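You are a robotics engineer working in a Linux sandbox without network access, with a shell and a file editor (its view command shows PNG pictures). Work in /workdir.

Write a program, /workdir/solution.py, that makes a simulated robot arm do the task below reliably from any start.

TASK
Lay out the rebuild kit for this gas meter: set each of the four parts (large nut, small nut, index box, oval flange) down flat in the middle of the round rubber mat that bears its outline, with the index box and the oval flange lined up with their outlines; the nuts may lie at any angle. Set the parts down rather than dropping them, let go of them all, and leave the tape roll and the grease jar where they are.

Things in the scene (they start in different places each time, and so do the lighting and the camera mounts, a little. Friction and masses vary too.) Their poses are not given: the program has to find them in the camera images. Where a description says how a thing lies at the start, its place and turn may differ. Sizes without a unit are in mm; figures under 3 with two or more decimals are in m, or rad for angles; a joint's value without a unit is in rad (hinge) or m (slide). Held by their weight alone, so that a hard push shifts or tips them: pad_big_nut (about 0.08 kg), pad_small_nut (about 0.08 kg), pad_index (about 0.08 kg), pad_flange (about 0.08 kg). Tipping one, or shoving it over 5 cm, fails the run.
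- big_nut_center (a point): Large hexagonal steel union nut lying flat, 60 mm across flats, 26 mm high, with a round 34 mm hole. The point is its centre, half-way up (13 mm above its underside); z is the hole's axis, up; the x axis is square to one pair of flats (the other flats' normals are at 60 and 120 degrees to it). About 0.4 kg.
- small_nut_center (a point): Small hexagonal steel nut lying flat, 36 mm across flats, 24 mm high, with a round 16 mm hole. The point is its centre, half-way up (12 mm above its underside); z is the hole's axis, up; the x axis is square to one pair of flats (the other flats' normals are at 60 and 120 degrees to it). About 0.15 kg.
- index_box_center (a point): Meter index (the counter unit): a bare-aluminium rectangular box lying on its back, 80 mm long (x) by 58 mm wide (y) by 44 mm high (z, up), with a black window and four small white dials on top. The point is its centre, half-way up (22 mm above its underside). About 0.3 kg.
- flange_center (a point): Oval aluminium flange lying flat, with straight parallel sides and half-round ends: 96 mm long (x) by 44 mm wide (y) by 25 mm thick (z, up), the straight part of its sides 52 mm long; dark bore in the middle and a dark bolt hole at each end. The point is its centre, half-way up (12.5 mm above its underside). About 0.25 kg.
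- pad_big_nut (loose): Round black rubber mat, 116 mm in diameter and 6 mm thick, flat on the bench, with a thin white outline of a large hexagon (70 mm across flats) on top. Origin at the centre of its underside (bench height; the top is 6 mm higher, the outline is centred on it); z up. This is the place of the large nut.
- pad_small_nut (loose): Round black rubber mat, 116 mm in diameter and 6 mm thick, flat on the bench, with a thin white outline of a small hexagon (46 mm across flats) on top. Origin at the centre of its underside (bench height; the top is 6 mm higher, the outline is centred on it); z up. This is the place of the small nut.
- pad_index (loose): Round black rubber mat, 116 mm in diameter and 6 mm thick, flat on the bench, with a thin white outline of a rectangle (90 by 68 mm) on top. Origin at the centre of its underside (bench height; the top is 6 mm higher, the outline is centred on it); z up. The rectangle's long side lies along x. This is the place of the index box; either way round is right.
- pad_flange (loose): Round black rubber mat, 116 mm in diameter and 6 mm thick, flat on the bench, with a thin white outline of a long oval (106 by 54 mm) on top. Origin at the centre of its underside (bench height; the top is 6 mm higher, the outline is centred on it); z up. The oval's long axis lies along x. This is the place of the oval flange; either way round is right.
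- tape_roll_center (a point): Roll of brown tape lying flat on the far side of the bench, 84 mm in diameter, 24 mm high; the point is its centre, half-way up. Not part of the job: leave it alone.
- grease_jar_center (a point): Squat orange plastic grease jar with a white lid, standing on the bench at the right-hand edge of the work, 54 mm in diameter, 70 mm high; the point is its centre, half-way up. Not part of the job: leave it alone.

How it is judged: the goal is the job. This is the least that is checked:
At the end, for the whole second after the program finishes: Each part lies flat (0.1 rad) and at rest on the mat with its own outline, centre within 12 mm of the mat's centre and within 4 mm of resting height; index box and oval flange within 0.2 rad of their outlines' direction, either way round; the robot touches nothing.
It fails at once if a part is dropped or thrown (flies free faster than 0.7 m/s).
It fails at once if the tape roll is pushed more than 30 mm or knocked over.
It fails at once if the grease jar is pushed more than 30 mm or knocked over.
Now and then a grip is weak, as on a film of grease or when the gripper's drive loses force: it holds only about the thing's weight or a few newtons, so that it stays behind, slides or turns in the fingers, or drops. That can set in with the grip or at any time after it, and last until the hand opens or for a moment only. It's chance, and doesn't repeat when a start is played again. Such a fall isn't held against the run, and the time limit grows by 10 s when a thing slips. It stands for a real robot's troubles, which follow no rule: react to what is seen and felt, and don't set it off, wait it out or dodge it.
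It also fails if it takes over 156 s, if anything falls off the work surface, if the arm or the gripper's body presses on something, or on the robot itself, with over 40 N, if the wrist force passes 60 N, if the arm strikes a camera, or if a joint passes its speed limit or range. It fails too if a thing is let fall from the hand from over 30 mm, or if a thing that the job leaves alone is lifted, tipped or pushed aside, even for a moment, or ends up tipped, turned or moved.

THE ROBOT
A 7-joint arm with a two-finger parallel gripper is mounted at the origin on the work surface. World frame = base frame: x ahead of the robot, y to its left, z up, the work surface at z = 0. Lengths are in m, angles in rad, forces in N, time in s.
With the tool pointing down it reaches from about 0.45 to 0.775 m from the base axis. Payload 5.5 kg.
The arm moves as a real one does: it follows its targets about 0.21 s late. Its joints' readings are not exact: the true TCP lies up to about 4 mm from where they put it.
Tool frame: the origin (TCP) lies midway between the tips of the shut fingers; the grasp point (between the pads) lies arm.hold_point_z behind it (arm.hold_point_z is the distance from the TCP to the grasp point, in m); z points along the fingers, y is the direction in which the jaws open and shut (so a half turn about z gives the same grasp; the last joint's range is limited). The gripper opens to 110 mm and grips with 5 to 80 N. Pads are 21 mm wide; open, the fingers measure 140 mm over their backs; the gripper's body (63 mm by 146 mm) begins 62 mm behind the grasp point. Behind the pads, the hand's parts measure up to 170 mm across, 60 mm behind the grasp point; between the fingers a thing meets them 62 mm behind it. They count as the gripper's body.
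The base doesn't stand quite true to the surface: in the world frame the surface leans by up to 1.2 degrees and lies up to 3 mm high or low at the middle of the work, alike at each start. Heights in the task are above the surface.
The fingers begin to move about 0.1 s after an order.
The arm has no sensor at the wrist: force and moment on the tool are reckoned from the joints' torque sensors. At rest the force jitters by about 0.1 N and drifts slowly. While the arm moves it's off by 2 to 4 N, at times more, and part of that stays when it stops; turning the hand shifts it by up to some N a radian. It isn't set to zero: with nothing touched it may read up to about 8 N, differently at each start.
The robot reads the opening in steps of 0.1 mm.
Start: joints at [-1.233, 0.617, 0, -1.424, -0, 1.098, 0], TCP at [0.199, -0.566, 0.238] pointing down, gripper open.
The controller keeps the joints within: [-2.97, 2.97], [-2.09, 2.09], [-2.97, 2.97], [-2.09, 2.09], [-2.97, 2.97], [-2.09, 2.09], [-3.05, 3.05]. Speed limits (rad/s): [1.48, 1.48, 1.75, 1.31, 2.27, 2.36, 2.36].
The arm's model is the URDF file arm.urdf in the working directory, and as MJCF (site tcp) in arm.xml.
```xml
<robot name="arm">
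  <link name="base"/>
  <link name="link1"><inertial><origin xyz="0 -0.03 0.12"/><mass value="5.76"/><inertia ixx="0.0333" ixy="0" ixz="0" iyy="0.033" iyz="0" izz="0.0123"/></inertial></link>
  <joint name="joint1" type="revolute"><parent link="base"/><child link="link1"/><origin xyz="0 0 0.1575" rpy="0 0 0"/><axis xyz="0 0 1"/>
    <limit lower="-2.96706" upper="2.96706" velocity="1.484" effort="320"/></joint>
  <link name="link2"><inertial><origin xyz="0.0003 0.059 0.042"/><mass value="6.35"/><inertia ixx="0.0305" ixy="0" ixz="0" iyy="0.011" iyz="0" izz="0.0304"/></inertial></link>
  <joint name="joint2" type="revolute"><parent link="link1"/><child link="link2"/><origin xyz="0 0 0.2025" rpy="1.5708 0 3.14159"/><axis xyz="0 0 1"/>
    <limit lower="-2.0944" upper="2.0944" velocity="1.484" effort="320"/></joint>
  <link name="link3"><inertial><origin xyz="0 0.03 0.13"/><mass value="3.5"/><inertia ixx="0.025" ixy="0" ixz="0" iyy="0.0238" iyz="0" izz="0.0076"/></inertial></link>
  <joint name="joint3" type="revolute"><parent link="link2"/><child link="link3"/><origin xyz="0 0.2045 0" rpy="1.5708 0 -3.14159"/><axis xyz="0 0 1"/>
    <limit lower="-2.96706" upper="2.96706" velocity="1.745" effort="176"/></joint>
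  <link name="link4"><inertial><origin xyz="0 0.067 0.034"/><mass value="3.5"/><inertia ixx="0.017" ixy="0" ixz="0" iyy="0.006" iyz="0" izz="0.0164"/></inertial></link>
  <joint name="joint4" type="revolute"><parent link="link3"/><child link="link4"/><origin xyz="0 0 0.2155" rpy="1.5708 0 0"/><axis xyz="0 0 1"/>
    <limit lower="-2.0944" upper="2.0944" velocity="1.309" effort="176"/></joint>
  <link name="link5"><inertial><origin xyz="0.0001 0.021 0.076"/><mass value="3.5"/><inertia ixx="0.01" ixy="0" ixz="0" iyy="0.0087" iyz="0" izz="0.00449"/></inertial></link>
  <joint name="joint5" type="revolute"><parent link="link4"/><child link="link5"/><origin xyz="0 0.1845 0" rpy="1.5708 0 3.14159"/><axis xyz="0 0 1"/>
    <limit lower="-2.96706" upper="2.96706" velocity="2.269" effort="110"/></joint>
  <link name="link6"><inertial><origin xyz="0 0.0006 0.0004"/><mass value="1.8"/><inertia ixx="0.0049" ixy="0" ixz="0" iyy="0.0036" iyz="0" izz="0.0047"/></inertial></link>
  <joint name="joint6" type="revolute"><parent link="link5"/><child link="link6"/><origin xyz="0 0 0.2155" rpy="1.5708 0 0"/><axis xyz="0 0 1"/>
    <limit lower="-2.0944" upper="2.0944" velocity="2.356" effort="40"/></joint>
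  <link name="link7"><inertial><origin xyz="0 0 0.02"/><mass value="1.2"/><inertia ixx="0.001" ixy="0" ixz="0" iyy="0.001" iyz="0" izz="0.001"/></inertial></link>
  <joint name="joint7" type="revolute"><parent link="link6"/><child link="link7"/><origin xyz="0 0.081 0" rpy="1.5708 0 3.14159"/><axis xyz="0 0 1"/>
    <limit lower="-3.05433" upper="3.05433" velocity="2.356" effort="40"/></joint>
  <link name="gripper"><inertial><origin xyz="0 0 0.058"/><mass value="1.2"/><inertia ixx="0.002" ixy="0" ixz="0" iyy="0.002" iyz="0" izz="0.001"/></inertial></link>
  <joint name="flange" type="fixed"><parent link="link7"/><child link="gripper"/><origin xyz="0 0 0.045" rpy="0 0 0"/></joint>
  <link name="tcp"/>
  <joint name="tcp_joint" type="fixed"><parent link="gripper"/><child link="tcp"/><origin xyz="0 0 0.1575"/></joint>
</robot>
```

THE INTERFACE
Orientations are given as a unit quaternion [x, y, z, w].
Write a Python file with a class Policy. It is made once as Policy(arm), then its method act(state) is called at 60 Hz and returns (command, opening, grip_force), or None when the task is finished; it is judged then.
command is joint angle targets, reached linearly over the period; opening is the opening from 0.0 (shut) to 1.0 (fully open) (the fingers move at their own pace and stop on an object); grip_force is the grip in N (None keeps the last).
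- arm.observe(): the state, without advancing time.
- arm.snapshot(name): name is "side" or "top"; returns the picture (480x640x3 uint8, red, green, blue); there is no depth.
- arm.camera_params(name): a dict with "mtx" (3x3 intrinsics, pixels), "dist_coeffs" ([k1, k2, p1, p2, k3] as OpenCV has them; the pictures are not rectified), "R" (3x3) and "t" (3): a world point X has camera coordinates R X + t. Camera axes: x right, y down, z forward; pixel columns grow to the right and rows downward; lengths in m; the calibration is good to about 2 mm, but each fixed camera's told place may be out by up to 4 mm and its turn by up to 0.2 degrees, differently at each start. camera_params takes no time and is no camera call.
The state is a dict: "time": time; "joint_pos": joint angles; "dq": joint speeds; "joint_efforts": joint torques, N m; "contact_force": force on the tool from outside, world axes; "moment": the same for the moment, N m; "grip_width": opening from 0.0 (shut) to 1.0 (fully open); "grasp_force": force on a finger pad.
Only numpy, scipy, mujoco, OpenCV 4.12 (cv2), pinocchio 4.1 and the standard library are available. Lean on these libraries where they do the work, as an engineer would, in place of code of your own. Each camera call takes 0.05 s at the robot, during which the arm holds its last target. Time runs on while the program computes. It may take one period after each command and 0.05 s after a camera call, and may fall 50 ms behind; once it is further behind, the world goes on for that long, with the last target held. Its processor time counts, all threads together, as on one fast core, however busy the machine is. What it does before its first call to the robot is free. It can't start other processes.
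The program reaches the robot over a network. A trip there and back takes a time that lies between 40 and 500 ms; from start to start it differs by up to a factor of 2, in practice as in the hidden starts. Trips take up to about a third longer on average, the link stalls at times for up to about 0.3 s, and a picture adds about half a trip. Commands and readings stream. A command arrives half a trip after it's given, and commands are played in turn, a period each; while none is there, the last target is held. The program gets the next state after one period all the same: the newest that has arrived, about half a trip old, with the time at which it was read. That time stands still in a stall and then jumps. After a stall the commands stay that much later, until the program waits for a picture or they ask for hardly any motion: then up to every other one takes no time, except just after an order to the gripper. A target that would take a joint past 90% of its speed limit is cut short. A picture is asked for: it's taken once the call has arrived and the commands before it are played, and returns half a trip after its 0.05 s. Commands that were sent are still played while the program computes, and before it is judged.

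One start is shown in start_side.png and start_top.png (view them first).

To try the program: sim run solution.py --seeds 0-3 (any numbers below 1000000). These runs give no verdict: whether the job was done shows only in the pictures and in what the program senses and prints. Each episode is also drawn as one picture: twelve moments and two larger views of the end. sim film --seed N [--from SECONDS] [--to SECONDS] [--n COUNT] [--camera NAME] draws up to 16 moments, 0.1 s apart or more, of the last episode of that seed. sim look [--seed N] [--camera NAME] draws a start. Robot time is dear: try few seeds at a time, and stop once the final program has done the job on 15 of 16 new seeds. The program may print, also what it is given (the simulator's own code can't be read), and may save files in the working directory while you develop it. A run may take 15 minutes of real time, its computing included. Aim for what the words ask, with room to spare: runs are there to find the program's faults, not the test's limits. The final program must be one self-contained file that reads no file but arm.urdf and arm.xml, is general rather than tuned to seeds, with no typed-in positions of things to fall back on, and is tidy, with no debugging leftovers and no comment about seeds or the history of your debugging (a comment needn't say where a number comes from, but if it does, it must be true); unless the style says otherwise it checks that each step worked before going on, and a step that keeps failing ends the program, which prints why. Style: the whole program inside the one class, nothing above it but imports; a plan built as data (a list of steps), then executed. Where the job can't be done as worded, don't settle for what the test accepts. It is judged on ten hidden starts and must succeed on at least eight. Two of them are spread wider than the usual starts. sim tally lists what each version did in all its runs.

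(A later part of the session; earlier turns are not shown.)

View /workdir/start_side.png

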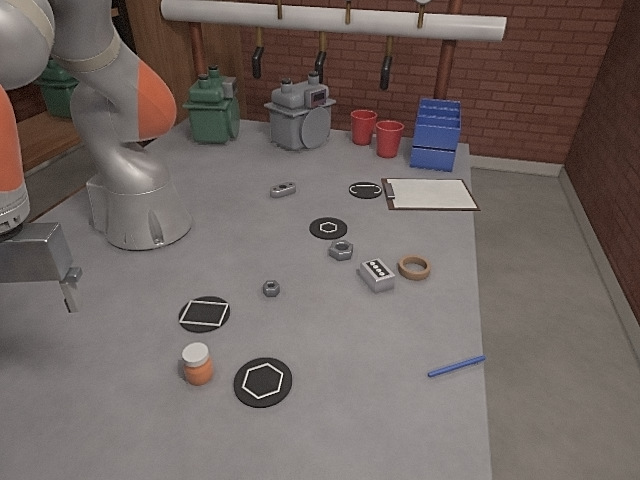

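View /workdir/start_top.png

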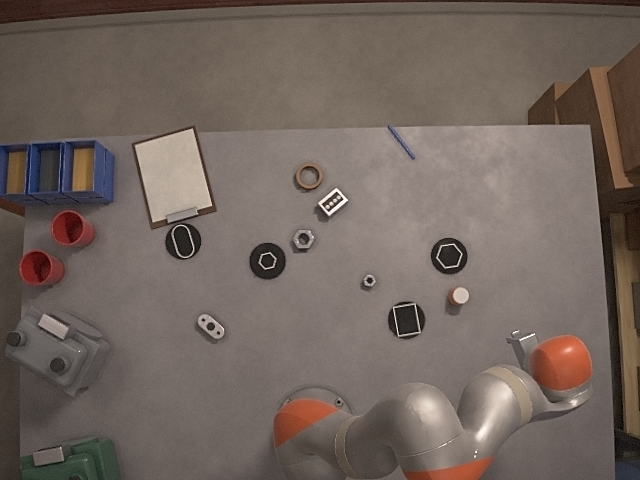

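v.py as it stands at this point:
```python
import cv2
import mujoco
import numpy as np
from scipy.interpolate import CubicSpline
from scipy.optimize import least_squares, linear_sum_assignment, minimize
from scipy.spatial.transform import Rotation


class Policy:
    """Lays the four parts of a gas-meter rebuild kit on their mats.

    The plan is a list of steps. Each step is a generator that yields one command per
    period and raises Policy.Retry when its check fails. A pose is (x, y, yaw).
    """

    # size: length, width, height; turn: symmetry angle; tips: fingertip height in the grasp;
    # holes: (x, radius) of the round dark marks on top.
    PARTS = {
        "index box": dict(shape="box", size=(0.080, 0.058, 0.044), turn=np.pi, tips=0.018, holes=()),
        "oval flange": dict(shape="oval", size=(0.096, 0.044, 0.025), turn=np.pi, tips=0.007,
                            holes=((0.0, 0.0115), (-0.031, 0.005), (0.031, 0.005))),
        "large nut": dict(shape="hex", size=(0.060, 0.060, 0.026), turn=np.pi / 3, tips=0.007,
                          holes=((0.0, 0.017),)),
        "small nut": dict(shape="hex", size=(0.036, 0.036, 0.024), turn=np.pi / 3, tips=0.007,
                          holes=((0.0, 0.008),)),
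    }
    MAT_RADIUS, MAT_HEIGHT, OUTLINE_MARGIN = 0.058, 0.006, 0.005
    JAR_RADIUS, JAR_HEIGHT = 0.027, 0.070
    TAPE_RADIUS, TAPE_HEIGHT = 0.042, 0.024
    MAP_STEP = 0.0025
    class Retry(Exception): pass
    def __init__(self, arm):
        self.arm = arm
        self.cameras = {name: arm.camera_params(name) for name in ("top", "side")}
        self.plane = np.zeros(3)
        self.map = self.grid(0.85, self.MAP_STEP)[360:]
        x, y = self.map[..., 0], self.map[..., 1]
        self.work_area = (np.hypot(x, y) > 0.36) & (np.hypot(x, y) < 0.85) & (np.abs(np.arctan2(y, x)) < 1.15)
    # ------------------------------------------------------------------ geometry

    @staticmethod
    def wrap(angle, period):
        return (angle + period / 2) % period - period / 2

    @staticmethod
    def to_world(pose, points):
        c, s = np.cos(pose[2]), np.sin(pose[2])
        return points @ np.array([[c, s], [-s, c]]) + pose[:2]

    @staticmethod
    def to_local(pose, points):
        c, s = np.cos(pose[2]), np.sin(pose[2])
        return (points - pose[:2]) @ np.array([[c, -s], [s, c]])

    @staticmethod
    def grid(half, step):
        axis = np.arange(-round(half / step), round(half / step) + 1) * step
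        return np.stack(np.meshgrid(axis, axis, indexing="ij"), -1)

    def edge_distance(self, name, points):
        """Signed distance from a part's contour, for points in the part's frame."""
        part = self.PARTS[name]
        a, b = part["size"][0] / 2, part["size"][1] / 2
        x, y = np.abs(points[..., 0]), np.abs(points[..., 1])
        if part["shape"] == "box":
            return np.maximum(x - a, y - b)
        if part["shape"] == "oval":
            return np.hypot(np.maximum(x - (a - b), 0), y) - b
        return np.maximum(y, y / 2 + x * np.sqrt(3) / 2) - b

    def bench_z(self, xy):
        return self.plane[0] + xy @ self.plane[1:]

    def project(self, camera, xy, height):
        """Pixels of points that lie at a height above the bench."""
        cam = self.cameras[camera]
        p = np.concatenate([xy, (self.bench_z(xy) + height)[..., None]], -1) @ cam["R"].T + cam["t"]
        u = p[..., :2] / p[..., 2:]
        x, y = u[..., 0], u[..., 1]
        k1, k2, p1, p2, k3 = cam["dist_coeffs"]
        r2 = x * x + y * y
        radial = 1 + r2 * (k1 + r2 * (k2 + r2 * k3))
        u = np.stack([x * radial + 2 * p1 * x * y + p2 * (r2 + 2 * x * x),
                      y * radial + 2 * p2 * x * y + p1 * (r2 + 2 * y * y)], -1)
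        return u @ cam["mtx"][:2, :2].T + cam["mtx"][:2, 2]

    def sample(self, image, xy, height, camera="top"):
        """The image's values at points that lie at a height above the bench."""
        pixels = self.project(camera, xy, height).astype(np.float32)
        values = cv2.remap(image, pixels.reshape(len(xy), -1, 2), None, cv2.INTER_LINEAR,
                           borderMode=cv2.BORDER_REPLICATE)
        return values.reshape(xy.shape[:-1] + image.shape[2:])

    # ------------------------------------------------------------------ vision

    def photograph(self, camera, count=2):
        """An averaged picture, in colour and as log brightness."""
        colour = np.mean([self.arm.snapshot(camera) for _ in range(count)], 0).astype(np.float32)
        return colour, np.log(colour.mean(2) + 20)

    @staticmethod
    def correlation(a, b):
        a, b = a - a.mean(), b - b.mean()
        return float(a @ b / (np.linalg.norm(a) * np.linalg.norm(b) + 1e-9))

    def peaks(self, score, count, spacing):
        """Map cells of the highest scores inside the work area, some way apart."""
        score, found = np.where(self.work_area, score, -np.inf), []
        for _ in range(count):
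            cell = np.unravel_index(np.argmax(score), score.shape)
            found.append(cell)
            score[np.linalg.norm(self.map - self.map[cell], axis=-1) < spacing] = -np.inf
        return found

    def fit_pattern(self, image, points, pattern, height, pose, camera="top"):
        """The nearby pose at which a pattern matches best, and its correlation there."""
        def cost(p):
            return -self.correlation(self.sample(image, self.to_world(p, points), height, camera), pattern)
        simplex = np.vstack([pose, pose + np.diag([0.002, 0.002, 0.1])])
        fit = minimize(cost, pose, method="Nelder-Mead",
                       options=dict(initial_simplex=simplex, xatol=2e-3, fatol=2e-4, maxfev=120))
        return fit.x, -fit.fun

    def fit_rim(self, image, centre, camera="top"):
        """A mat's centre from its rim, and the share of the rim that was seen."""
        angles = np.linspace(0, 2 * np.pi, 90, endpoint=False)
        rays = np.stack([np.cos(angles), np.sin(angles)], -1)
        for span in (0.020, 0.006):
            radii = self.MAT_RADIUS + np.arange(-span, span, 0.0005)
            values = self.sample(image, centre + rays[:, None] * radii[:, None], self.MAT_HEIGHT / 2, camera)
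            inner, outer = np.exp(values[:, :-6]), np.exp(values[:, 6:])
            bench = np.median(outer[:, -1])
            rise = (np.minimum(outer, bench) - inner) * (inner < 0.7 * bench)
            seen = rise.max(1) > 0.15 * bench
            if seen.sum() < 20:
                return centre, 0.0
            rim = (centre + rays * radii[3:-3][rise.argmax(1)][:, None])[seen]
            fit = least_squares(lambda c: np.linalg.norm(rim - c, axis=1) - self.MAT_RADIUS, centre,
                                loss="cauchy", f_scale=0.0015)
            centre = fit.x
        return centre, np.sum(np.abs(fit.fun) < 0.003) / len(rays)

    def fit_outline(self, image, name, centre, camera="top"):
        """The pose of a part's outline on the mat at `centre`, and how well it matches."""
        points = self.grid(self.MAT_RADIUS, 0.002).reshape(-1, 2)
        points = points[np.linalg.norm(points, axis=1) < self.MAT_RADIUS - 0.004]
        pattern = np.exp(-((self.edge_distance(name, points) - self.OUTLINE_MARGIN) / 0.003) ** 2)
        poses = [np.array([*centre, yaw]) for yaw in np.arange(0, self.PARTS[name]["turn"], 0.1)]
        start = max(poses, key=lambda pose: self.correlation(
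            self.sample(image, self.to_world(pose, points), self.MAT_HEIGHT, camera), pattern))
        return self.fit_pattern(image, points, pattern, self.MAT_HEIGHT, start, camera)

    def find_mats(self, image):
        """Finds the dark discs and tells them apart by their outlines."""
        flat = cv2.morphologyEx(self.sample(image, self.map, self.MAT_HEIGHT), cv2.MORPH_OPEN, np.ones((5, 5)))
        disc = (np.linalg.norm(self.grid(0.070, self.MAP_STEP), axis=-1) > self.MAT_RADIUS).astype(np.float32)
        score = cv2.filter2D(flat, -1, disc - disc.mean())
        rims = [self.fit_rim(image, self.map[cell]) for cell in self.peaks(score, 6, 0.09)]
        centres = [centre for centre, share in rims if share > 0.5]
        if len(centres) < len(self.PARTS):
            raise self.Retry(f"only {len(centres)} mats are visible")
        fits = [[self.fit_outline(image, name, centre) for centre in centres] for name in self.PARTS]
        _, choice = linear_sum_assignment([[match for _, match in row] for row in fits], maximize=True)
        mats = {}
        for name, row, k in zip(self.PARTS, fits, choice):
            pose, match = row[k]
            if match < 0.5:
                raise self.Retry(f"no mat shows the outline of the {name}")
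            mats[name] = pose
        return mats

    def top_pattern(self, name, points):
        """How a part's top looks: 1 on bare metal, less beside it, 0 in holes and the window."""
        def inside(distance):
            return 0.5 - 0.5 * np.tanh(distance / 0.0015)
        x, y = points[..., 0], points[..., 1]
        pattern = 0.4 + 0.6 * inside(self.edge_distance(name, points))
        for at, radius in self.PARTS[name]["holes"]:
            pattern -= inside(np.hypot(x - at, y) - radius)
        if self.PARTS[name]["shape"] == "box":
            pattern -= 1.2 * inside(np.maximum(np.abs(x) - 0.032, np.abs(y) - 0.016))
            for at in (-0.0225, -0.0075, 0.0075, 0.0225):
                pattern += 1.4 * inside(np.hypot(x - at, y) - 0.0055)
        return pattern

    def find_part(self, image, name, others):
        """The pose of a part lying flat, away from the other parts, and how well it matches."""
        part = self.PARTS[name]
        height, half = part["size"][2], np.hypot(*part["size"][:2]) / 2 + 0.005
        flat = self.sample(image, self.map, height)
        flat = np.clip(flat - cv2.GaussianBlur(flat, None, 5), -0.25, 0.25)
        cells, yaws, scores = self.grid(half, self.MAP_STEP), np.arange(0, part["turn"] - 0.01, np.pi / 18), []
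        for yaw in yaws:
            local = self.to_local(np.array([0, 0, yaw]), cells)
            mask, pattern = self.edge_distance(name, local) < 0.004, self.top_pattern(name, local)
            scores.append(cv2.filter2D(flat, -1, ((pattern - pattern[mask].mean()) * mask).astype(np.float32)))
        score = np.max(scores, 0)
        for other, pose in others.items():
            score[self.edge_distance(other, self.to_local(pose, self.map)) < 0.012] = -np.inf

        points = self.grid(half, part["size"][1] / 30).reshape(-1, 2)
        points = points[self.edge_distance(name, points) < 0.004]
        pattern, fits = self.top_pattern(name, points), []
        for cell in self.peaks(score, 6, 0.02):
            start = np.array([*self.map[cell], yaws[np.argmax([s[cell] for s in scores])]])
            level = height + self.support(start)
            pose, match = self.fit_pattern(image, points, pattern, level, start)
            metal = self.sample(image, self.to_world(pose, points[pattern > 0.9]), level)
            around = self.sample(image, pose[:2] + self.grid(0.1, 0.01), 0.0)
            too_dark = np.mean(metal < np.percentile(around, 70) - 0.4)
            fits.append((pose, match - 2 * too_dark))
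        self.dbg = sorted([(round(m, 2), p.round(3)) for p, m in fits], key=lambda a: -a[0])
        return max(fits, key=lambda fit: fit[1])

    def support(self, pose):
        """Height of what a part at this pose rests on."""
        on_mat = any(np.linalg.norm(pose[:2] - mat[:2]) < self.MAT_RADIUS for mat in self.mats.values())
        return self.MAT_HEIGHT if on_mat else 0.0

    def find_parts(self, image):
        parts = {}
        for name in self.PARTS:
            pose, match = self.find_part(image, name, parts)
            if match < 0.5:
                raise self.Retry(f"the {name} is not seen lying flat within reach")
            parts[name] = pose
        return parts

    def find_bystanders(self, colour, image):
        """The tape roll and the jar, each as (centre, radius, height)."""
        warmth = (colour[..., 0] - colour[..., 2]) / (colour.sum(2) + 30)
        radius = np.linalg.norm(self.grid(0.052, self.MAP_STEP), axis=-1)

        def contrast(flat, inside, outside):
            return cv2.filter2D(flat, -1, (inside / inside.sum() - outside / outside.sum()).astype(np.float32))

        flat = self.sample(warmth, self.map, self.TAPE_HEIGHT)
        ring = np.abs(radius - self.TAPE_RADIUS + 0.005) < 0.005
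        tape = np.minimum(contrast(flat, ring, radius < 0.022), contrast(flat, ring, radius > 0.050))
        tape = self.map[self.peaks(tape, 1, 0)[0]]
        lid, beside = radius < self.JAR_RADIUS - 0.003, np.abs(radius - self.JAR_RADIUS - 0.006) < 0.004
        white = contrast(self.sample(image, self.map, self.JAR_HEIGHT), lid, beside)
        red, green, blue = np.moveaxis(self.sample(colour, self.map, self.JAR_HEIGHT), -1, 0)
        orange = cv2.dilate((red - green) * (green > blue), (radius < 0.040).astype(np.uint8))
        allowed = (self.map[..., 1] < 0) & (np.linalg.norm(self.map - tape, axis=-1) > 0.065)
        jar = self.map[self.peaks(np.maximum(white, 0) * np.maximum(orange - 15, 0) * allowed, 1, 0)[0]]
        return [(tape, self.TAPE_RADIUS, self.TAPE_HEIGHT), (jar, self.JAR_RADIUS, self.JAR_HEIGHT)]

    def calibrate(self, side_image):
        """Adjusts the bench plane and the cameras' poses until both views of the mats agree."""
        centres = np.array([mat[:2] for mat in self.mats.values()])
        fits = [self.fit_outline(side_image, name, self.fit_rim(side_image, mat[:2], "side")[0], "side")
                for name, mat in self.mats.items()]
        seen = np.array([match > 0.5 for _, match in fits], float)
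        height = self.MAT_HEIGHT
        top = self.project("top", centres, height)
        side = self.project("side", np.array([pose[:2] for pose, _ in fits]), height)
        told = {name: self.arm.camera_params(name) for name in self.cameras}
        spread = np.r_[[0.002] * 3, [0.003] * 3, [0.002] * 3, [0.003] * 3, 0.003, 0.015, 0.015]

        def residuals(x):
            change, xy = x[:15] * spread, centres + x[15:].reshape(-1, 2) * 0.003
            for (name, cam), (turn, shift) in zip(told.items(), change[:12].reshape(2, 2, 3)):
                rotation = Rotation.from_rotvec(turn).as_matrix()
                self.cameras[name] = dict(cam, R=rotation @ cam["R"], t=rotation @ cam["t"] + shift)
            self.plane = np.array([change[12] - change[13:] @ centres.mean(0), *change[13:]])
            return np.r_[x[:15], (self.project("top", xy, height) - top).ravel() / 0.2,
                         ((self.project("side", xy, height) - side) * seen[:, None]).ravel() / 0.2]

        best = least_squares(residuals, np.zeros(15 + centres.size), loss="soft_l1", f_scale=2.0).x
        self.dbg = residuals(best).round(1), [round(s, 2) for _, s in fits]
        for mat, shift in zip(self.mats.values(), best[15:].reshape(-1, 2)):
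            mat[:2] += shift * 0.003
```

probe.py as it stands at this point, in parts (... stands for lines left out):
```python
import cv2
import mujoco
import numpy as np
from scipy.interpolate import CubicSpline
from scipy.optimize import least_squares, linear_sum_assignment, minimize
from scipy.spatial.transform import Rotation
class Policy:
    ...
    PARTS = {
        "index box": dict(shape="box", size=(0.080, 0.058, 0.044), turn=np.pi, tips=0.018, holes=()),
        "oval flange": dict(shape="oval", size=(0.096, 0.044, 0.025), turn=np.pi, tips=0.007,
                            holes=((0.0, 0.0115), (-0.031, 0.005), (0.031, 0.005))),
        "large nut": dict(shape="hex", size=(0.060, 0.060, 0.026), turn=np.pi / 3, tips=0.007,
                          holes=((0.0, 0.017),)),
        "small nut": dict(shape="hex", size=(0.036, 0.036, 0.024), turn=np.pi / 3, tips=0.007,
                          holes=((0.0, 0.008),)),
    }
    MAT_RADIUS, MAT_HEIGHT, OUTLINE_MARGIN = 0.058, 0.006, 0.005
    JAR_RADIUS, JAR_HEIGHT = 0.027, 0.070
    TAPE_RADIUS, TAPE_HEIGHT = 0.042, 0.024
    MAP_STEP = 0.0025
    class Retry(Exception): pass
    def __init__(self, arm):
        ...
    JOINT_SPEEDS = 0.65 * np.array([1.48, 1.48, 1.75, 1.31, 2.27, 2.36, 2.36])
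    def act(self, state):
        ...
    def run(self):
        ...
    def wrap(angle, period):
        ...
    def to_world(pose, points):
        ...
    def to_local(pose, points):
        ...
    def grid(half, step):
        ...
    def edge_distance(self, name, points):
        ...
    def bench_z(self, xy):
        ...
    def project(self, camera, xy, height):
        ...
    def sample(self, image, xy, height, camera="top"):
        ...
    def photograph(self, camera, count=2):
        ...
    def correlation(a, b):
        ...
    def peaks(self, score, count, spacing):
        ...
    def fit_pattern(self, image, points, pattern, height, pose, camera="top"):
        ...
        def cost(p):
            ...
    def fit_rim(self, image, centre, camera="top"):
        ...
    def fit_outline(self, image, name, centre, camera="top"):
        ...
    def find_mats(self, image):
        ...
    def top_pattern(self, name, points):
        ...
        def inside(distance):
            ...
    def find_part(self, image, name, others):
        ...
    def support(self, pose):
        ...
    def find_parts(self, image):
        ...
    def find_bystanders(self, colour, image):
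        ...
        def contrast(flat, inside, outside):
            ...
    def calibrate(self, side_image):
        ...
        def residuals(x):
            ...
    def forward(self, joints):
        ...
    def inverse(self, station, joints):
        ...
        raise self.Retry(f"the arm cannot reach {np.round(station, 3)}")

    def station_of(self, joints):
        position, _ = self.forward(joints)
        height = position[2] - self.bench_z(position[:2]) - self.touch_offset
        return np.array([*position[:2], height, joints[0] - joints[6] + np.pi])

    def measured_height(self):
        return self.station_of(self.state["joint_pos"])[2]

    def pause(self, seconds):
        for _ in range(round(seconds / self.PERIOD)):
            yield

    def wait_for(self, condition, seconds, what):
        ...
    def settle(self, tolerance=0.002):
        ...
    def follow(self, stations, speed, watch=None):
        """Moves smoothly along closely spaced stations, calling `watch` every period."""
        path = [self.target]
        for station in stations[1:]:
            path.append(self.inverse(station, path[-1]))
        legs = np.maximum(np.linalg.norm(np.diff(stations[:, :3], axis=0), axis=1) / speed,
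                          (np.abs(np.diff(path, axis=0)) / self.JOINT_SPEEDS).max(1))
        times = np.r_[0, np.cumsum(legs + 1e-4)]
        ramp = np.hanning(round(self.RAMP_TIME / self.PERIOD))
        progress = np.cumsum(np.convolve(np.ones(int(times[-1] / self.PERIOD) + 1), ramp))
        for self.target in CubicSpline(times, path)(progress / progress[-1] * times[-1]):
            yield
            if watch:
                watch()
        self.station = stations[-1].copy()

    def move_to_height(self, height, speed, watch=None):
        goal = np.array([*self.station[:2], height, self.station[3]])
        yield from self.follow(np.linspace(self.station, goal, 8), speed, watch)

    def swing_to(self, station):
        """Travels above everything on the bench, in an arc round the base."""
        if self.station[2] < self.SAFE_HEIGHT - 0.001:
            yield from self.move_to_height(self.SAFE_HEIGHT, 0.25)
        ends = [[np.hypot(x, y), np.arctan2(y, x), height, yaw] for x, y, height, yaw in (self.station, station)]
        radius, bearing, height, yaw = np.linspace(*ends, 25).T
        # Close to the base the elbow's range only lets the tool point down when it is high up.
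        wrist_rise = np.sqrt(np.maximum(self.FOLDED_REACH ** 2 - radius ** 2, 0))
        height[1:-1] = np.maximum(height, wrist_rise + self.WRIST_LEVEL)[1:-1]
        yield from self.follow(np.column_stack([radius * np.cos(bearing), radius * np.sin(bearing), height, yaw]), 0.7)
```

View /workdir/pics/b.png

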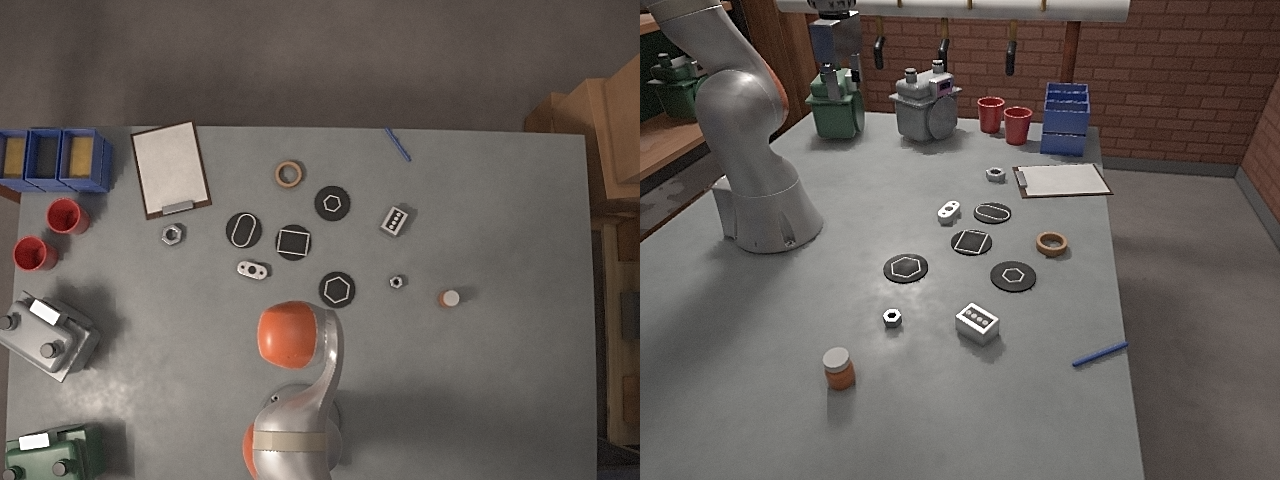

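```bash
cd /workdir; cat > core.txt <<'E'
    PAPER_MARGIN, CLIPBOARD_HEIGHT = 0.028, 0.015

    PERIOD, RAMP_TIME = 1 / 60, 0.5
    JOINT_SPEEDS = 0.65 * np.array([1.48, 1.48, 1.75, 1.31, 2.27, 2.36, 2.36])
    WRIST_TURN_LIMIT = 2.85
    FOLDED_REACH = 0.435  # least shoulder-to-wrist distance used
    WRIST_LEVEL = 0.077  # TCP height at which the wrist is level with the shoulder
    SAFE_HEIGHT, CARRY_GAP = 0.11, 0.025
    VANTAGE = np.array([0.23, 0.0, 0.46, np.pi])  # folded up, out of the top camera's way

    FULL_OPENING, FINGER_THICKNESS, FINGER_WIDTH = 0.110, 0.015, 0.024
    FIRM_GRIP, LIGHT_GRIP = 40.0, 10.0

    TIME_LIMIT, TRANSFER_TIME, MAX_FAILURES = 156.0, 28.0, 5
    TRANSFER = ("grasp", "lift", "carry", "set_down", "release", "look", "check")

    class Retry(Exception):
        """A step's check failed; `part` names the part to move again, if not the step's own."""

        def __init__(self, reason, part=None):
            super().__init__(reason)
            self.part = part

    def __init__(self, arm):
        cv2.setNumThreads(1)
        self.arm = arm
        self.model = mujoco.MjModel.from_xml_path("arm.xml")
        self.data = mujoco.MjData(self.model)
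        self.map = self.grid(0.85, self.MAP_STEP)[360:]
        self.map_radius = np.linalg.norm(self.map, axis=-1)
        bearing = np.arctan2(self.map[..., 1], self.map[..., 0])
        self.work_area = (self.map_radius > 0.38) & (self.map_radius < 0.83) & (np.abs(bearing) < 1.2)

        self.cameras = {name: arm.camera_params(name) for name in ("top", "side")}
        self.plane = np.zeros(3)  # bench height at the origin and its slopes along x and y
        self.touch_offset = 0.0  # bench height as felt, less its height as seen
        self.sightings = []  # (place, direction, offset) of the picture against the arm
        self.mats, self.parts, self.bystanders = {}, {}, []

        self.state = self.target = self.station = None
        self.opening, self.grip = self.FULL_OPENING, self.FIRM_GRIP
        self.move = None  # the planned stations and path of the transfer under way
        self.program = self.execute(self.build_plan())

    def act(self, state):
        self.state = state
        if self.target is None:
            self.target = np.array(state["joint_pos"], float)
        try:
            next(self.program)
        except StopIteration:
            return None
        return self.target.copy(), min(self.opening / self.FULL_OPENING, 1.0), self.grip

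    # ------------------------------------------------------------------ plan

    def transfer(self, name):
        return [(action, name) for action in self.TRANSFER]

    def build_plan(self):
        """The small nut goes last: by then the other parts have shown the camera's offset."""
        moves = [step for name in self.PARTS for step in self.transfer(name)]
        return [("survey", None), ("touch_bench", None), *moves, ("check_all", None)]

    def execute(self, plan):
        failures = {}
        while plan:
            action, name = plan[0]
            try:
                yield from getattr(self, action)(name) or ()
                plan.pop(0)
            except self.Retry as failure:
                name = failure.part or name
                count = failures[action, name] = failures.get((action, name), 0) + 1
                print(f"{self.state['time']:.1f} s: {action} failed: {failure}")
                if count >= self.MAX_FAILURES:
                    print(f"Giving up: {action} failed {count} times: {failure}")
                    return
                plan = self.replan(plan, action, name)
        print(f"{self.state['time']:.1f} s: all four parts lie on their mats.")

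    def replan(self, plan, action, name):
        """Repeats a failed measurement; after any other failure, moves the part afresh."""
        if action in ("survey", "touch_bench", "look", "back_off"):
            return plan if action == "back_off" else [("back_off", None)] + plan
        recovery = [] if action in ("check", "check_all") else [("back_off", None), ("look", None)]
        return recovery + self.transfer(name) + [step for step in plan if step[1] != name]

    # ------------------------------------------------------------------ steps

    def survey(self, _):
        colour, image = self.photograph("top")
        self.mats = self.find_mats(image)
        self.calibrate(self.photograph("side")[1])
        self.parts = self.find_parts(image)
        self.bystanders = self.find_bystanders(colour, image) + self.find_clipboard(image)

    def touch_bench(self, _):
        """Feels for the bench with shut fingers at a clear spot in the middle of the work."""
        spots = self.map[self.work_area & (np.abs(self.map_radius - 0.62) < 0.06)]
        things = self.obstacles(None) + self.mat_obstacles(None)
        room = np.min([self.clearance(thing, spots) - (0.07 if thing["height"] > 0.05 else 0)
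                       for thing in things], 0)
        middle = np.mean([pose[:2] for pose in self.parts.values()], 0)
        x, y = spots[np.argmax(np.minimum(room, 0.045) - 0.02 * np.linalg.norm(spots - middle, axis=1))]
        self.opening = 0.0
        yield from self.swing_to(np.array([x, y, self.SAFE_HEIGHT, np.arctan2(y, x) + np.pi]))
        yield from self.move_to_height(0.011, 0.2)
        contact = yield from self.feel_down(-0.012)
        if contact is None:
            raise self.Retry("the fingers did not meet the bench")
        self.touch_offset += contact

    def grasp(self, name):
        self.move = move = self.plan_transfer(name)
        pick, part = move["pick"], self.PARTS[name]
        self.opening = move["opening"]
        yield from self.swing_to(np.array([*pick[:2], self.SAFE_HEIGHT, pick[3]]))
        yield from self.settle(0.01)
        yield from self.wait_for(lambda: abs(self.width() - self.opening) < 0.003, 2.0, "the hand did not open")
        yield from self.move_to_height(max(pick[2], move["creep_from"]), 0.12)
        if move["creep_from"] > pick[2]:
            contact = yield from self.feel_down(pick[2])
            if contact is not None and contact > move["support"] + part["size"][2] - 0.010:
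                raise self.Retry(f"a finger met something on the way down to the {name}")
        yield from self.settle()
        move["tips"] = self.height() - move["support"]
        self.opening, self.grip = 0.0, self.FIRM_GRIP
        yield from self.pause(0.8)
        yield from self.wait_for(lambda: self.holds(name), 1.5, f"the fingers did not close on the {name}")
        yield from self.pause(0.2)

    def lift(self, name):
        yield from self.move_to_height(self.move["carry_height"] + self.move["tips"], 0.08)
        yield from self.settle(0.004)
        if not self.holds(name):
            raise self.Retry(f"the {name} stayed behind")

    def carry(self, name):
        def watch():
            if self.width() < self.PARTS[name]["size"][1] - 0.004:
                raise self.Retry(f"the {name} slipped out of the fingers")
        path = np.insert(self.move["path"], 2, self.height(), axis=1)
        yield from self.follow(path, 0.25, watch)
        yield from self.move_to_height(min(self.height(), self.CARRY_GAP + self.move["tips"]), 0.1, watch)
        yield from self.settle(0.004)
        watch()

    def set_down(self, name):
        contact = yield from self.lower_part(self.MAT_HEIGHT + self.move["tips"] - 0.006)
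        if self.width() < self.PARTS[name]["size"][1] - 0.004:
            raise self.Retry(f"the {name} slipped out of the fingers")
        if contact is None:
            print(f"The {name} slid onto its mat with no clear touch.")

    def release(self, name):
        self.opening, self.grip = self.move["release_opening"], self.FIRM_GRIP
        yield from self.wait_for(lambda: self.width() > self.opening - 0.003, 3.0,
                                 f"the hand did not let go of the {name}")

    def look(self, _):
        """Folds the arm away and finds the mats and the parts again."""
        yield from self.swing_to(self.VANTAGE)
        yield from self.settle(0.08)
        _, image = self.photograph("top")
        self.track_mats(image)
        self.parts = self.find_parts(image)

    def check(self, name):
        """Learns the camera's offset from where the jaws left the part, then judges the placing."""
        x, y, yaw = self.move["path"][-1]
        jaw = np.array([-np.sin(yaw), np.cos(yaw)])
        offset = jaw @ (self.parts[name][:2] - (x, y))
        if abs(offset) < 0.015:
            self.sightings.append((np.array([x, y]), jaw, offset))
        self.require_in_place(name, 0.005, 0.07)

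    def check_all(self, _):
        for name in self.PARTS:
            self.require_in_place(name, 0.007, 0.10)

    def require_in_place(self, name, distance_limit, angle_limit):
        part, mat = self.parts[name], self.mats[name]
        distance = np.linalg.norm(part[:2] - mat[:2])
        angle = 0.0 if self.PARTS[name]["shape"] == "hex" else abs(self.wrap(part[2] - mat[2], np.pi))
        waiting = sum(np.linalg.norm(self.parts[other][:2] - self.mats[other][:2]) > 0.02
                      for other in self.PARTS if other != name)
        if self.state["time"] + (waiting + 1) * self.TRANSFER_TIME > self.TIME_LIMIT:
            distance_limit, angle_limit = 0.010, 0.16  # no time is left for fine corrections
        if distance > distance_limit or angle > angle_limit:
            raise self.Retry(f"the {name} lies {distance * 1000:.1f} mm and {angle:.2f} rad off its outline", name)

    def back_off(self, _):
        """Puts down whatever is still between the fingers and folds the arm away."""
        yield from self.pause(0.5)
        if self.opening == 0.0 and self.width() > 0.008:
            yield from self.lower_part(self.move["tips"] - 0.003)
            self.opening, self.grip = self.width() + 0.016, self.FIRM_GRIP
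            yield from self.wait_for(lambda: self.width() > min(self.opening, self.FULL_OPENING) - 0.003, 3.0,
                                     "the hand did not open")
        yield from self.swing_to(self.VANTAGE)
        yield from self.settle(0.08)

    # ------------------------------------------------------------------ grasps and paths

    def width(self):
        return self.state["grip_width"] * self.FULL_OPENING

    def holds(self, name):
        return abs(self.width() - self.PARTS[name]["size"][1]) < 0.003 and self.state["grasp_force"] > 0.5

    def arm_xy(self, seen):
        """Where the arm must go to be at a point seen in the picture; near sightings count most."""
        rows, values = [np.eye(2) * 0.3], [0.0, 0.0]
        for place, direction, offset in self.sightings:
            weight = 1 / (1 + np.linalg.norm(place - seen) / 0.3)
            rows.append(weight * direction)
            values.append(weight * offset)
        return seen - np.linalg.lstsq(np.vstack(rows), values, rcond=None)[0]

    @staticmethod
    def obstacle(centre, height, half=(0.0, 0.0), yaw=0.0, radius=0.0):
        """A footprint: a rectangle grown by a radius."""
        return dict(pose=np.array([*centre, yaw]), height=height, half=np.array(half), radius=radius)

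    def clearance(self, thing, points):
        outside = np.abs(self.to_local(thing["pose"], points)) - thing["half"]
        return np.linalg.norm(np.maximum(outside, 0), axis=-1) + np.minimum(outside.max(-1), 0) - thing["radius"]

    def obstacles(self, except_part):
        things = list(self.bystanders)
        for name, pose in self.parts.items():
            length, width, height = self.PARTS[name]["size"]
            half, radius = {"box": ((length / 2, width / 2), 0.0), "oval": (((length - width) / 2, 0), width / 2),
                            "hex": ((0, 0), width / np.sqrt(3))}[self.PARTS[name]["shape"]]
            if name != except_part:
                things.append(self.obstacle(pose[:2], height + self.support(pose), half, pose[2], radius))
        return things

    def mat_obstacles(self, except_part):
        return [self.obstacle(mat[:2], self.MAT_HEIGHT, radius=self.MAT_RADIUS)
                for name, mat in self.mats.items() if name != except_part]

    def finger_points(self, opening):
        """Points over both fingers' footprints, in the tool's frame."""
        return np.array([(x * self.FINGER_WIDTH / 2, side * (opening / 2 + y * self.FINGER_THICKNESS))
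                         for x in (-1, 0, 1) for y in (0, 1) for side in (-1, 1)])

    def jaw_options(self, name, pose, margins):
        """For each way of putting the jaws round a part: yaw, margin per finger and room to spare."""
        part, things, options = self.PARTS[name], self.obstacles(name), []
        for yaw in pose[2] + np.arange(0, 2 * np.pi - 0.01, part["turn"]):
            rooms = []
            for margin in margins:
                points = self.to_world(np.array([*pose[:2], yaw]), self.finger_points(part["size"][1] + 2 * margin))
                outside = min(self.clearance(thing, points).min() for thing in things)
                rooms.append(min(margin, outside) + 0.1 * min(outside, 0.03))
            # The yaw's branch is the one that keeps the last joint within half a turn of zero.
            ahead = np.arctan2(pose[1], pose[0]) + np.pi
            turn = self.wrap(yaw - ahead, 2 * np.pi)
            if abs(turn) < self.WRIST_TURN_LIMIT:
                options.append(dict(yaw=ahead + turn, turn=turn, margin=margins[np.argmax(rooms)], room=max(rooms)))
        return options

    def plan_transfer(self, name):
        """Chooses the grasp and the release with the most room and the least turning."""
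        part, pose, mat = self.PARTS[name], self.parts[name], self.mats[name]

        def cost(pair):
            take, leave = pair
            return (0.002 * abs(leave["yaw"] - take["yaw"]) + 0.0005 * (abs(take["turn"]) + abs(leave["turn"]))
                    - take["room"] - 0.5 * leave["room"])
        take, leave = min(((a, b) for a in self.jaw_options(name, pose, (0.016, 0.013, 0.010, 0.007))
                           for b in self.jaw_options(name, mat, (0.010, 0.005))), key=cost)
        opening, support = part["size"][1] + 2 * take["margin"], self.support(pose)
        fingers = self.to_world(np.array([*pose[:2], take["yaw"]]), self.finger_points(opening))
        tips = support + part["tips"]
        if any(self.clearance(thing, fingers).min() < 0.008 for thing in self.mat_obstacles(None)):
            tips = max(tips, self.MAT_HEIGHT + 0.004)
        close = [thing["height"] for thing in self.obstacles(name) if self.clearance(thing, fingers).min() < 0.006]
        if take["margin"] < 0.010:
            close.append(support + part["size"][2])
        start, end = np.r_[self.arm_xy(pose[:2]), take["yaw"]], np.r_[self.arm_xy(mat[:2]), leave["yaw"]]
        path, height = self.plan_path(name, start, end, support + self.CARRY_GAP)
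        return dict(pick=np.insert(start, 2, tips), opening=opening, support=support, tips=tips - support,
                    creep_from=max(close, default=-1) + 0.004, path=path, carry_height=height,
                    release_opening=part["size"][1] + 2 * leave["margin"])

    def plan_path(self, name, start, end, low):
        """A path of poses for the held part and the height of its underside.

        Low paths round the other things are preferred, so that a part that slips has little
        way to fall and nothing to fall on. If there is none, the part goes over the top.
        """
        length, width, _ = self.PARTS[name]["size"]
        body = self.grid(length * 0.6, 0.006).reshape(-1, 2)
        body = np.vstack([body[np.abs(self.edge_distance(name, body)) < 0.002], self.finger_points(width)])
        things, mats = self.obstacles(name), self.mat_obstacles(name)
        s, knots = np.linspace(0, 1, 41), np.linspace(0, 1, 4)
        bearing = np.interp(s, (0, 1), np.arctan2((start[1], end[1]), (start[0], end[0])))
        direct = np.interp(s, (0, 1), np.hypot((start[0], end[0]), (start[1], end[1])))
        yaw = np.interp(s, (0, 1), (start[2], end[2]))
        turned = np.einsum("nij,pj->npi", np.array([[np.cos(yaw), -np.sin(yaw)],
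                                                    [np.sin(yaw), np.cos(yaw)]]).transpose(2, 0, 1), body)
        best, detours = None, np.arange(-6, 7) * 0.04
        for first in detours:
            for second in detours:
                radius = direct + CubicSpline(knots, (0, first, second, 0))(s)
                if radius.min() < min(0.43, direct.min()) or radius.max() > max(0.75, direct.max()):
                    continue
                xy = np.column_stack([radius * np.cos(bearing), radius * np.sin(bearing)])
                legs = np.linalg.norm(np.diff(xy, axis=0), axis=1)
                height, danger = low, np.zeros(len(s))
                for thing in things:
                    room = self.clearance(thing, xy[:, None] + turned).min(1)
                    danger += 8 * np.clip(1 - room / 0.04, 0, 1)
                    if room.min() < 0.010:
                        height = max(height, thing["height"] + 0.016)
                for mat in mats:
                    danger += self.clearance(mat, xy) < length / 2
                cost = legs @ (1 + danger[1:]) + 30 * (height - low)
                if best is None or cost < best[0]:
                    best = cost, np.column_stack([xy, yaw]), height
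        return best[1:]

E
python3 - <<'E'
s=open('vision.txt').read()
s=s.replace('''        return [(tape, self.TAPE_RADIUS, self.TAPE_HEIGHT), (jar, self.JAR_RADIUS, self.JAR_HEIGHT)]
''','''        return [self.obstacle(tape, self.TAPE_HEIGHT, radius=self.TAPE_RADIUS + 0.004),
                self.obstacle(jar, self.JAR_HEIGHT, radius=self.JAR_RADIUS + 0.004)]

    def find_clipboard(self, image):
        """The clipboard, from its sheet of paper: a list of at most one obstacle."""
        flat = self.sample(image, self.map, 0.0)
        broad = cv2.erode(flat, np.ones((31, 31)))
        cell = self.peaks(broad, 1, 0)[0]
        bench = np.median(flat[self.work_area])
        if broad[cell] < bench + 0.15:
            return []
        bright = (flat > (broad[cell] + bench) / 2).astype(np.uint8)
        _, labels = cv2.connectedComponents(cv2.morphologyEx(bright, cv2.MORPH_OPEN, np.ones((9, 9))))
        centre, size, degrees = cv2.minAreaRect(self.map[labels == labels[cell]].astype(np.float32))
        return [self.obstacle(centre, self.CLIPBOARD_HEIGHT, np.array(size) / 2 + self.PAPER_MARGIN,
                              np.radians(degrees))]
''').replace('"""The tape roll and the jar, each as (centre, radius, height)."""','"""The tape roll, a brown ring, and the jar, a white disc with orange beside it."""')
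s=s.replace('''    def top_pattern(''','''    def track_mats(self, image):
        """Follows mats that were nudged: by the outline if it is uncovered, else by the rim."""
        for name, mat in self.mats.items():
            centre, share = self.fit_rim(image, mat[:2])
            pose, match = self.fit_outline(image, name, centre)
            if match > 0.85:
                mat[:] = pose
            elif share > 0.5 and np.linalg.norm(centre - mat[:2]) > 0.002:
                mat[:2] = centre

    def top_pattern(''')
import re
s=re.sub(r"        self.dbg = sorted.*\n","",s)
s=s.replace("        self.dbg = residuals(best).round(1), [round(s, 2) for _, s in fits]\n","        residuals(best)  # leaves the cameras and the plane at the solution\n")
s=s.replace('''        centres = np.array([mat[:2] for mat''','''        centres = np.array([mat[:2] for mat''')
open('vision.txt','w').write(s)
m=open('motion.txt').read()
m=m.replace('''    def measured_height(self):
        return self.station_of(self.state["joint_pos"])[2]
''','''    def height(self):
        """The commanded height of the fingertips above the bench."""
        return self.station_of(self.target)[2]
''')
m=m.replace("        self.station = stations[-1].copy()\n","")
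m=m.replace('''        goal = np.array([*self.station[:2], height, self.station[3]])
        yield from self.follow(np.linspace(self.station, goal, 8), speed, watch)
''','''        here = self.station_of(self.target)
        if abs(height - here[2]) > 0.0003:
            yield from self.follow(np.linspace(here, [*here[:2], height, here[3]], 8), speed, watch)
''')
m=m.replace('''        if self.station[2] < self.SAFE_HEIGHT - 0.001:
            yield from self.move_to_height(self.SAFE_HEIGHT, 0.25)
''','''        yield from self.move_to_height(max(self.height(), self.SAFE_HEIGHT), 0.25)
        here = self.station_of(self.target)
''').replace("in (self.station, station)]","in (here, station)]")
m+='''
    def feel_down(self, floor, speed=0.0025, lead=0.0007, threshold=3.5):
        """Descends to `floor` or until something is felt; returns the height of the touch or None.

        The arm is stiff (some 40 N per mm), so the target never runs more than `lead` ahead of
        the measured position. That bounds the force however late the readings come.
        """
        yield from self.settle(0.0005)
        station, forces = self.station_of(self.target), []
        for _ in range(round((3 + 3 * (station[2] - floor) / speed) / self.PERIOD)):
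            measured = self.station_of(self.state["joint_pos"])[2]
            forces.append(self.state["contact_force"][2])
            if len(forces) > 3 and np.mean(forces[-2:]) > np.median(forces[-90:]) + threshold:
                station[2] = measured + 0.0003
                self.target = self.inverse(station, self.target)
                yield from self.pause(0.3)
                return measured
            if measured < floor + 0.0003:
                return None
            station[2] = min(station[2], max(station[2] - speed * self.PERIOD, measured - lead, floor))
            self.target = self.inverse(station, self.target)
            yield
        raise self.Retry("the descent stalled")

    def lower_part(self, floor):
        """Lowers the held part until it rests, in a grip light enough to give way at the touch."""
        self.grip = self.LIGHT_GRIP
        return (yield from self.feel_down(floor, speed=0.008, lead=0.0025, threshold=4.0))
'''
open('motion.txt','w').write(m)
E
sed -i 's/tips=0.018/tips=0.022/' head.txt
sed -i 's/self.state = self.target = self.station = None/self.state = self.target = None/' core.txt
cat head.txt core.txt vision.txt <(echo) motion.txt > solution.py
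cat > dbg_tail.txt <<'E'


import pickle,os,time
np.set_printoptions(legacy='1.25',suppress=True,precision=3,linewidth=160)
_P=Policy
class Policy(_P):
    def __init__(s,arm):
        s.log=[];s.cur='';s.id='%d'%(time.time_ns()//1000%10**7);s.n=0;s.rec={'cams':{c:arm.camera_params(c) for c in('top','side')},'ph':[]}
        super().__init__(arm);print('id',s.id)
        for a in ('survey','touch_bench','back_off','check_all')+s.TRANSFER: setattr(s,a,s.wrapstep(a,getattr(s,a)))
    def save(s): s.rec['log']=s.log;pickle.dump(s.rec,open('data/r%s.pkl'%s.id,'wb'))
    def wrapstep(s,a,f):
        def g(n):
            s.cur=a
            if a=='check':
                d=s.parts[n]-s.mats[n];print('  %.1f'%s.state['time'],n,'err mm',(d[:2]*1e3).round(1),'ang %.3f'%s.wrap(d[2],s.PARTS[n]['turn']),'match',s.ms,'bias',((s.mats[n][:2]-s.arm_xy(s.mats[n][:2]))*1e3).round(1),s.info)
            yield from f(n) or ()
            if a=='touch_bench':print('  %.1f touch %.1f'%(s.state['time'],s.touch_offset*1e3),s.plane,s.ms)
            if a=='grasp':m=s.move;s.info='w%.1f open%.0f creep%.0f carry%.0f'%(s.width()*1e3,m['opening']*1e3,max(0,m['creep_from']*1e3),m['carry_height']*1e3)
            if a=='set_down':s.info+=' dz%.1f'%((s.height()-s.move['tips']-.006)*1e3)
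            if a=='check_all':print('  final',[(np.linalg.norm(s.parts[k][:2]-s.mats[k][:2])*1e3).round(1) for k in s.PARTS],'mats moved',[(np.linalg.norm(s.m0[k][:2]-s.mats[k][:2])*1e3).round(1) for k in s.PARTS])
            if a=='survey':s.m0={k:v.copy() for k,v in s.mats.items()}
        return g
    def find_parts(s,im): s.ms=[];return super().find_parts(im)
    def find_part(s,*a):
        r=super().find_part(*a);s.ms.append(round(r[1],2));return r
    def photograph(s,c,count=2):
        r=super().photograph(c,count);s.rec['ph'].append((c,r[0].round().astype('u1')));s.save();return r
    def act(s,st):
        r=super().act(st)
        s.log.append((st['time'],s.cur,s.height(),s.station_of(st['joint_pos'])[2],*st['contact_force'],s.width(),st['grasp_force']))
        if r is None or len(s.log)%300==0:s.save()
        return r
E
cat solution.py dbg_tail.txt > dbg.py; sim run dbg.py --seeds 0-1
```

```text
seed 0: ran (114.14 s, 8.15 s of it while the program computed)
  peaks (forces smoothed over 0.04 s; joint_speed as a share of its limit): {'wrist_N': 19.48, 'joint_speed': 0.65}
  printed:
    id 7171077
      9.8 touch 0.8 [-0.001 -0.     0.01 ] [0.89, 0.92, 0.86, 0.9]
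      24.3 index box err mm [ -5.7 -14.7] ang 0.010 match [0.84, 0.92, 0.86, 0.9] bias [0. 0.] w57.5 open90 creep0 carry25 dz-0.1
    24.3 s: check failed: the index box lies 15.8 mm and 0.01 rad off its outline
      39.0 index box err mm [-0.8  0.6] ang 0.008 match [0.77, 0.92, 0.86, 0.9] bias [-3.2  0.4] w57.5 open90 creep0 carry31 dz0.3
    45.5 s: lift failed: the oval flange stayed behind
    The oval flange slid onto its mat with no clear touch.
      64.4 oval flange err mm [ 3.3 -3.9] ang 0.015 match [0.77, 0.86, 0.86, 0.9] bias [-3.4  0.5] w43.6 open76 creep0 carry25 dz-6.0
    64.4 s: check failed: the oval flange lies 5.1 mm and 0.02 rad off its outline
      78.8 oval flange err mm [-0.3  0.3] ang 0.003 match [0.77, 0.89, 0.86, 0.9] bias [-3.8 -2. ] w43.6 open76 creep0 carry31 dz0.3
      96.4 large nut err mm [-0.5  1. ] ang 0.041 match [0.77, 0.89, 0.9, 0.9] bias [-3.7 -1.5] w59.5 open92 creep0 carry25 dz-1.2
      111.6 small nut err mm [ 0.7 -1.4] ang 0.008 match [0.78, 0.89, 0.9, 0.85] bias [-3.7 -1.3] w35.6 open68 creep0 carry25 dz1.4
      final [1.1, 0.4, 1.1, 1.6] mats moved [8.7, 0.2, 0.2, 0.0]
    111.6 s: all four parts lie on their mats.
seed 1: ran (75.09 s, 5.2 s of it while the program computed)
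  peaks (forces smoothed over 0.04 s; joint_speed as a share of its limit): {'wrist_N': 21.35, 'joint_speed': 0.65}
  printed:
    id 7168799
      10.9 touch 0.2 [ 0.001 -0.003  0.012] [0.84, 0.93, 0.91, 0.85]
      25.1 index box err mm [-1.2  0.2] ang 0.007 match [0.74, 0.93, 0.91, 0.85] bias [0. 0.] w57.5 open78 creep0 carry25 dz2.0
      42.3 oval flange err mm [-2.1  0.8] ang 0.022 match [0.74, 0.88, 0.91, 0.85] bias [-0.3 -0.3] w43.6 open76 creep0 carry42 dz5.8
      57.5 large nut err mm [ 0.7 -2.4] ang -0.035 match [0.74, 0.88, 0.91, 0.85] bias [-1.  -0.2] w59.6 open92 creep0 carry25 dz-0.6
      72.5 small nut err mm [0.3 2.7] ang 0.026 match [0.74, 0.88, 0.91, 0.85] bias [-0.3 -1.5] w35.6 open68 creep0 carry25 dz-0.1
      final [1.2, 2.4, 2.6, 2.8] mats moved [0.0, 0.2, 0.2, 0.1]
    72.5 s: all four parts lie on their mats.
seed 0 drawn, picture: /workdir/pics/film_12_0.png
seed 1 drawn, picture: /workdir/pics/film_12_1.png
2 run
```

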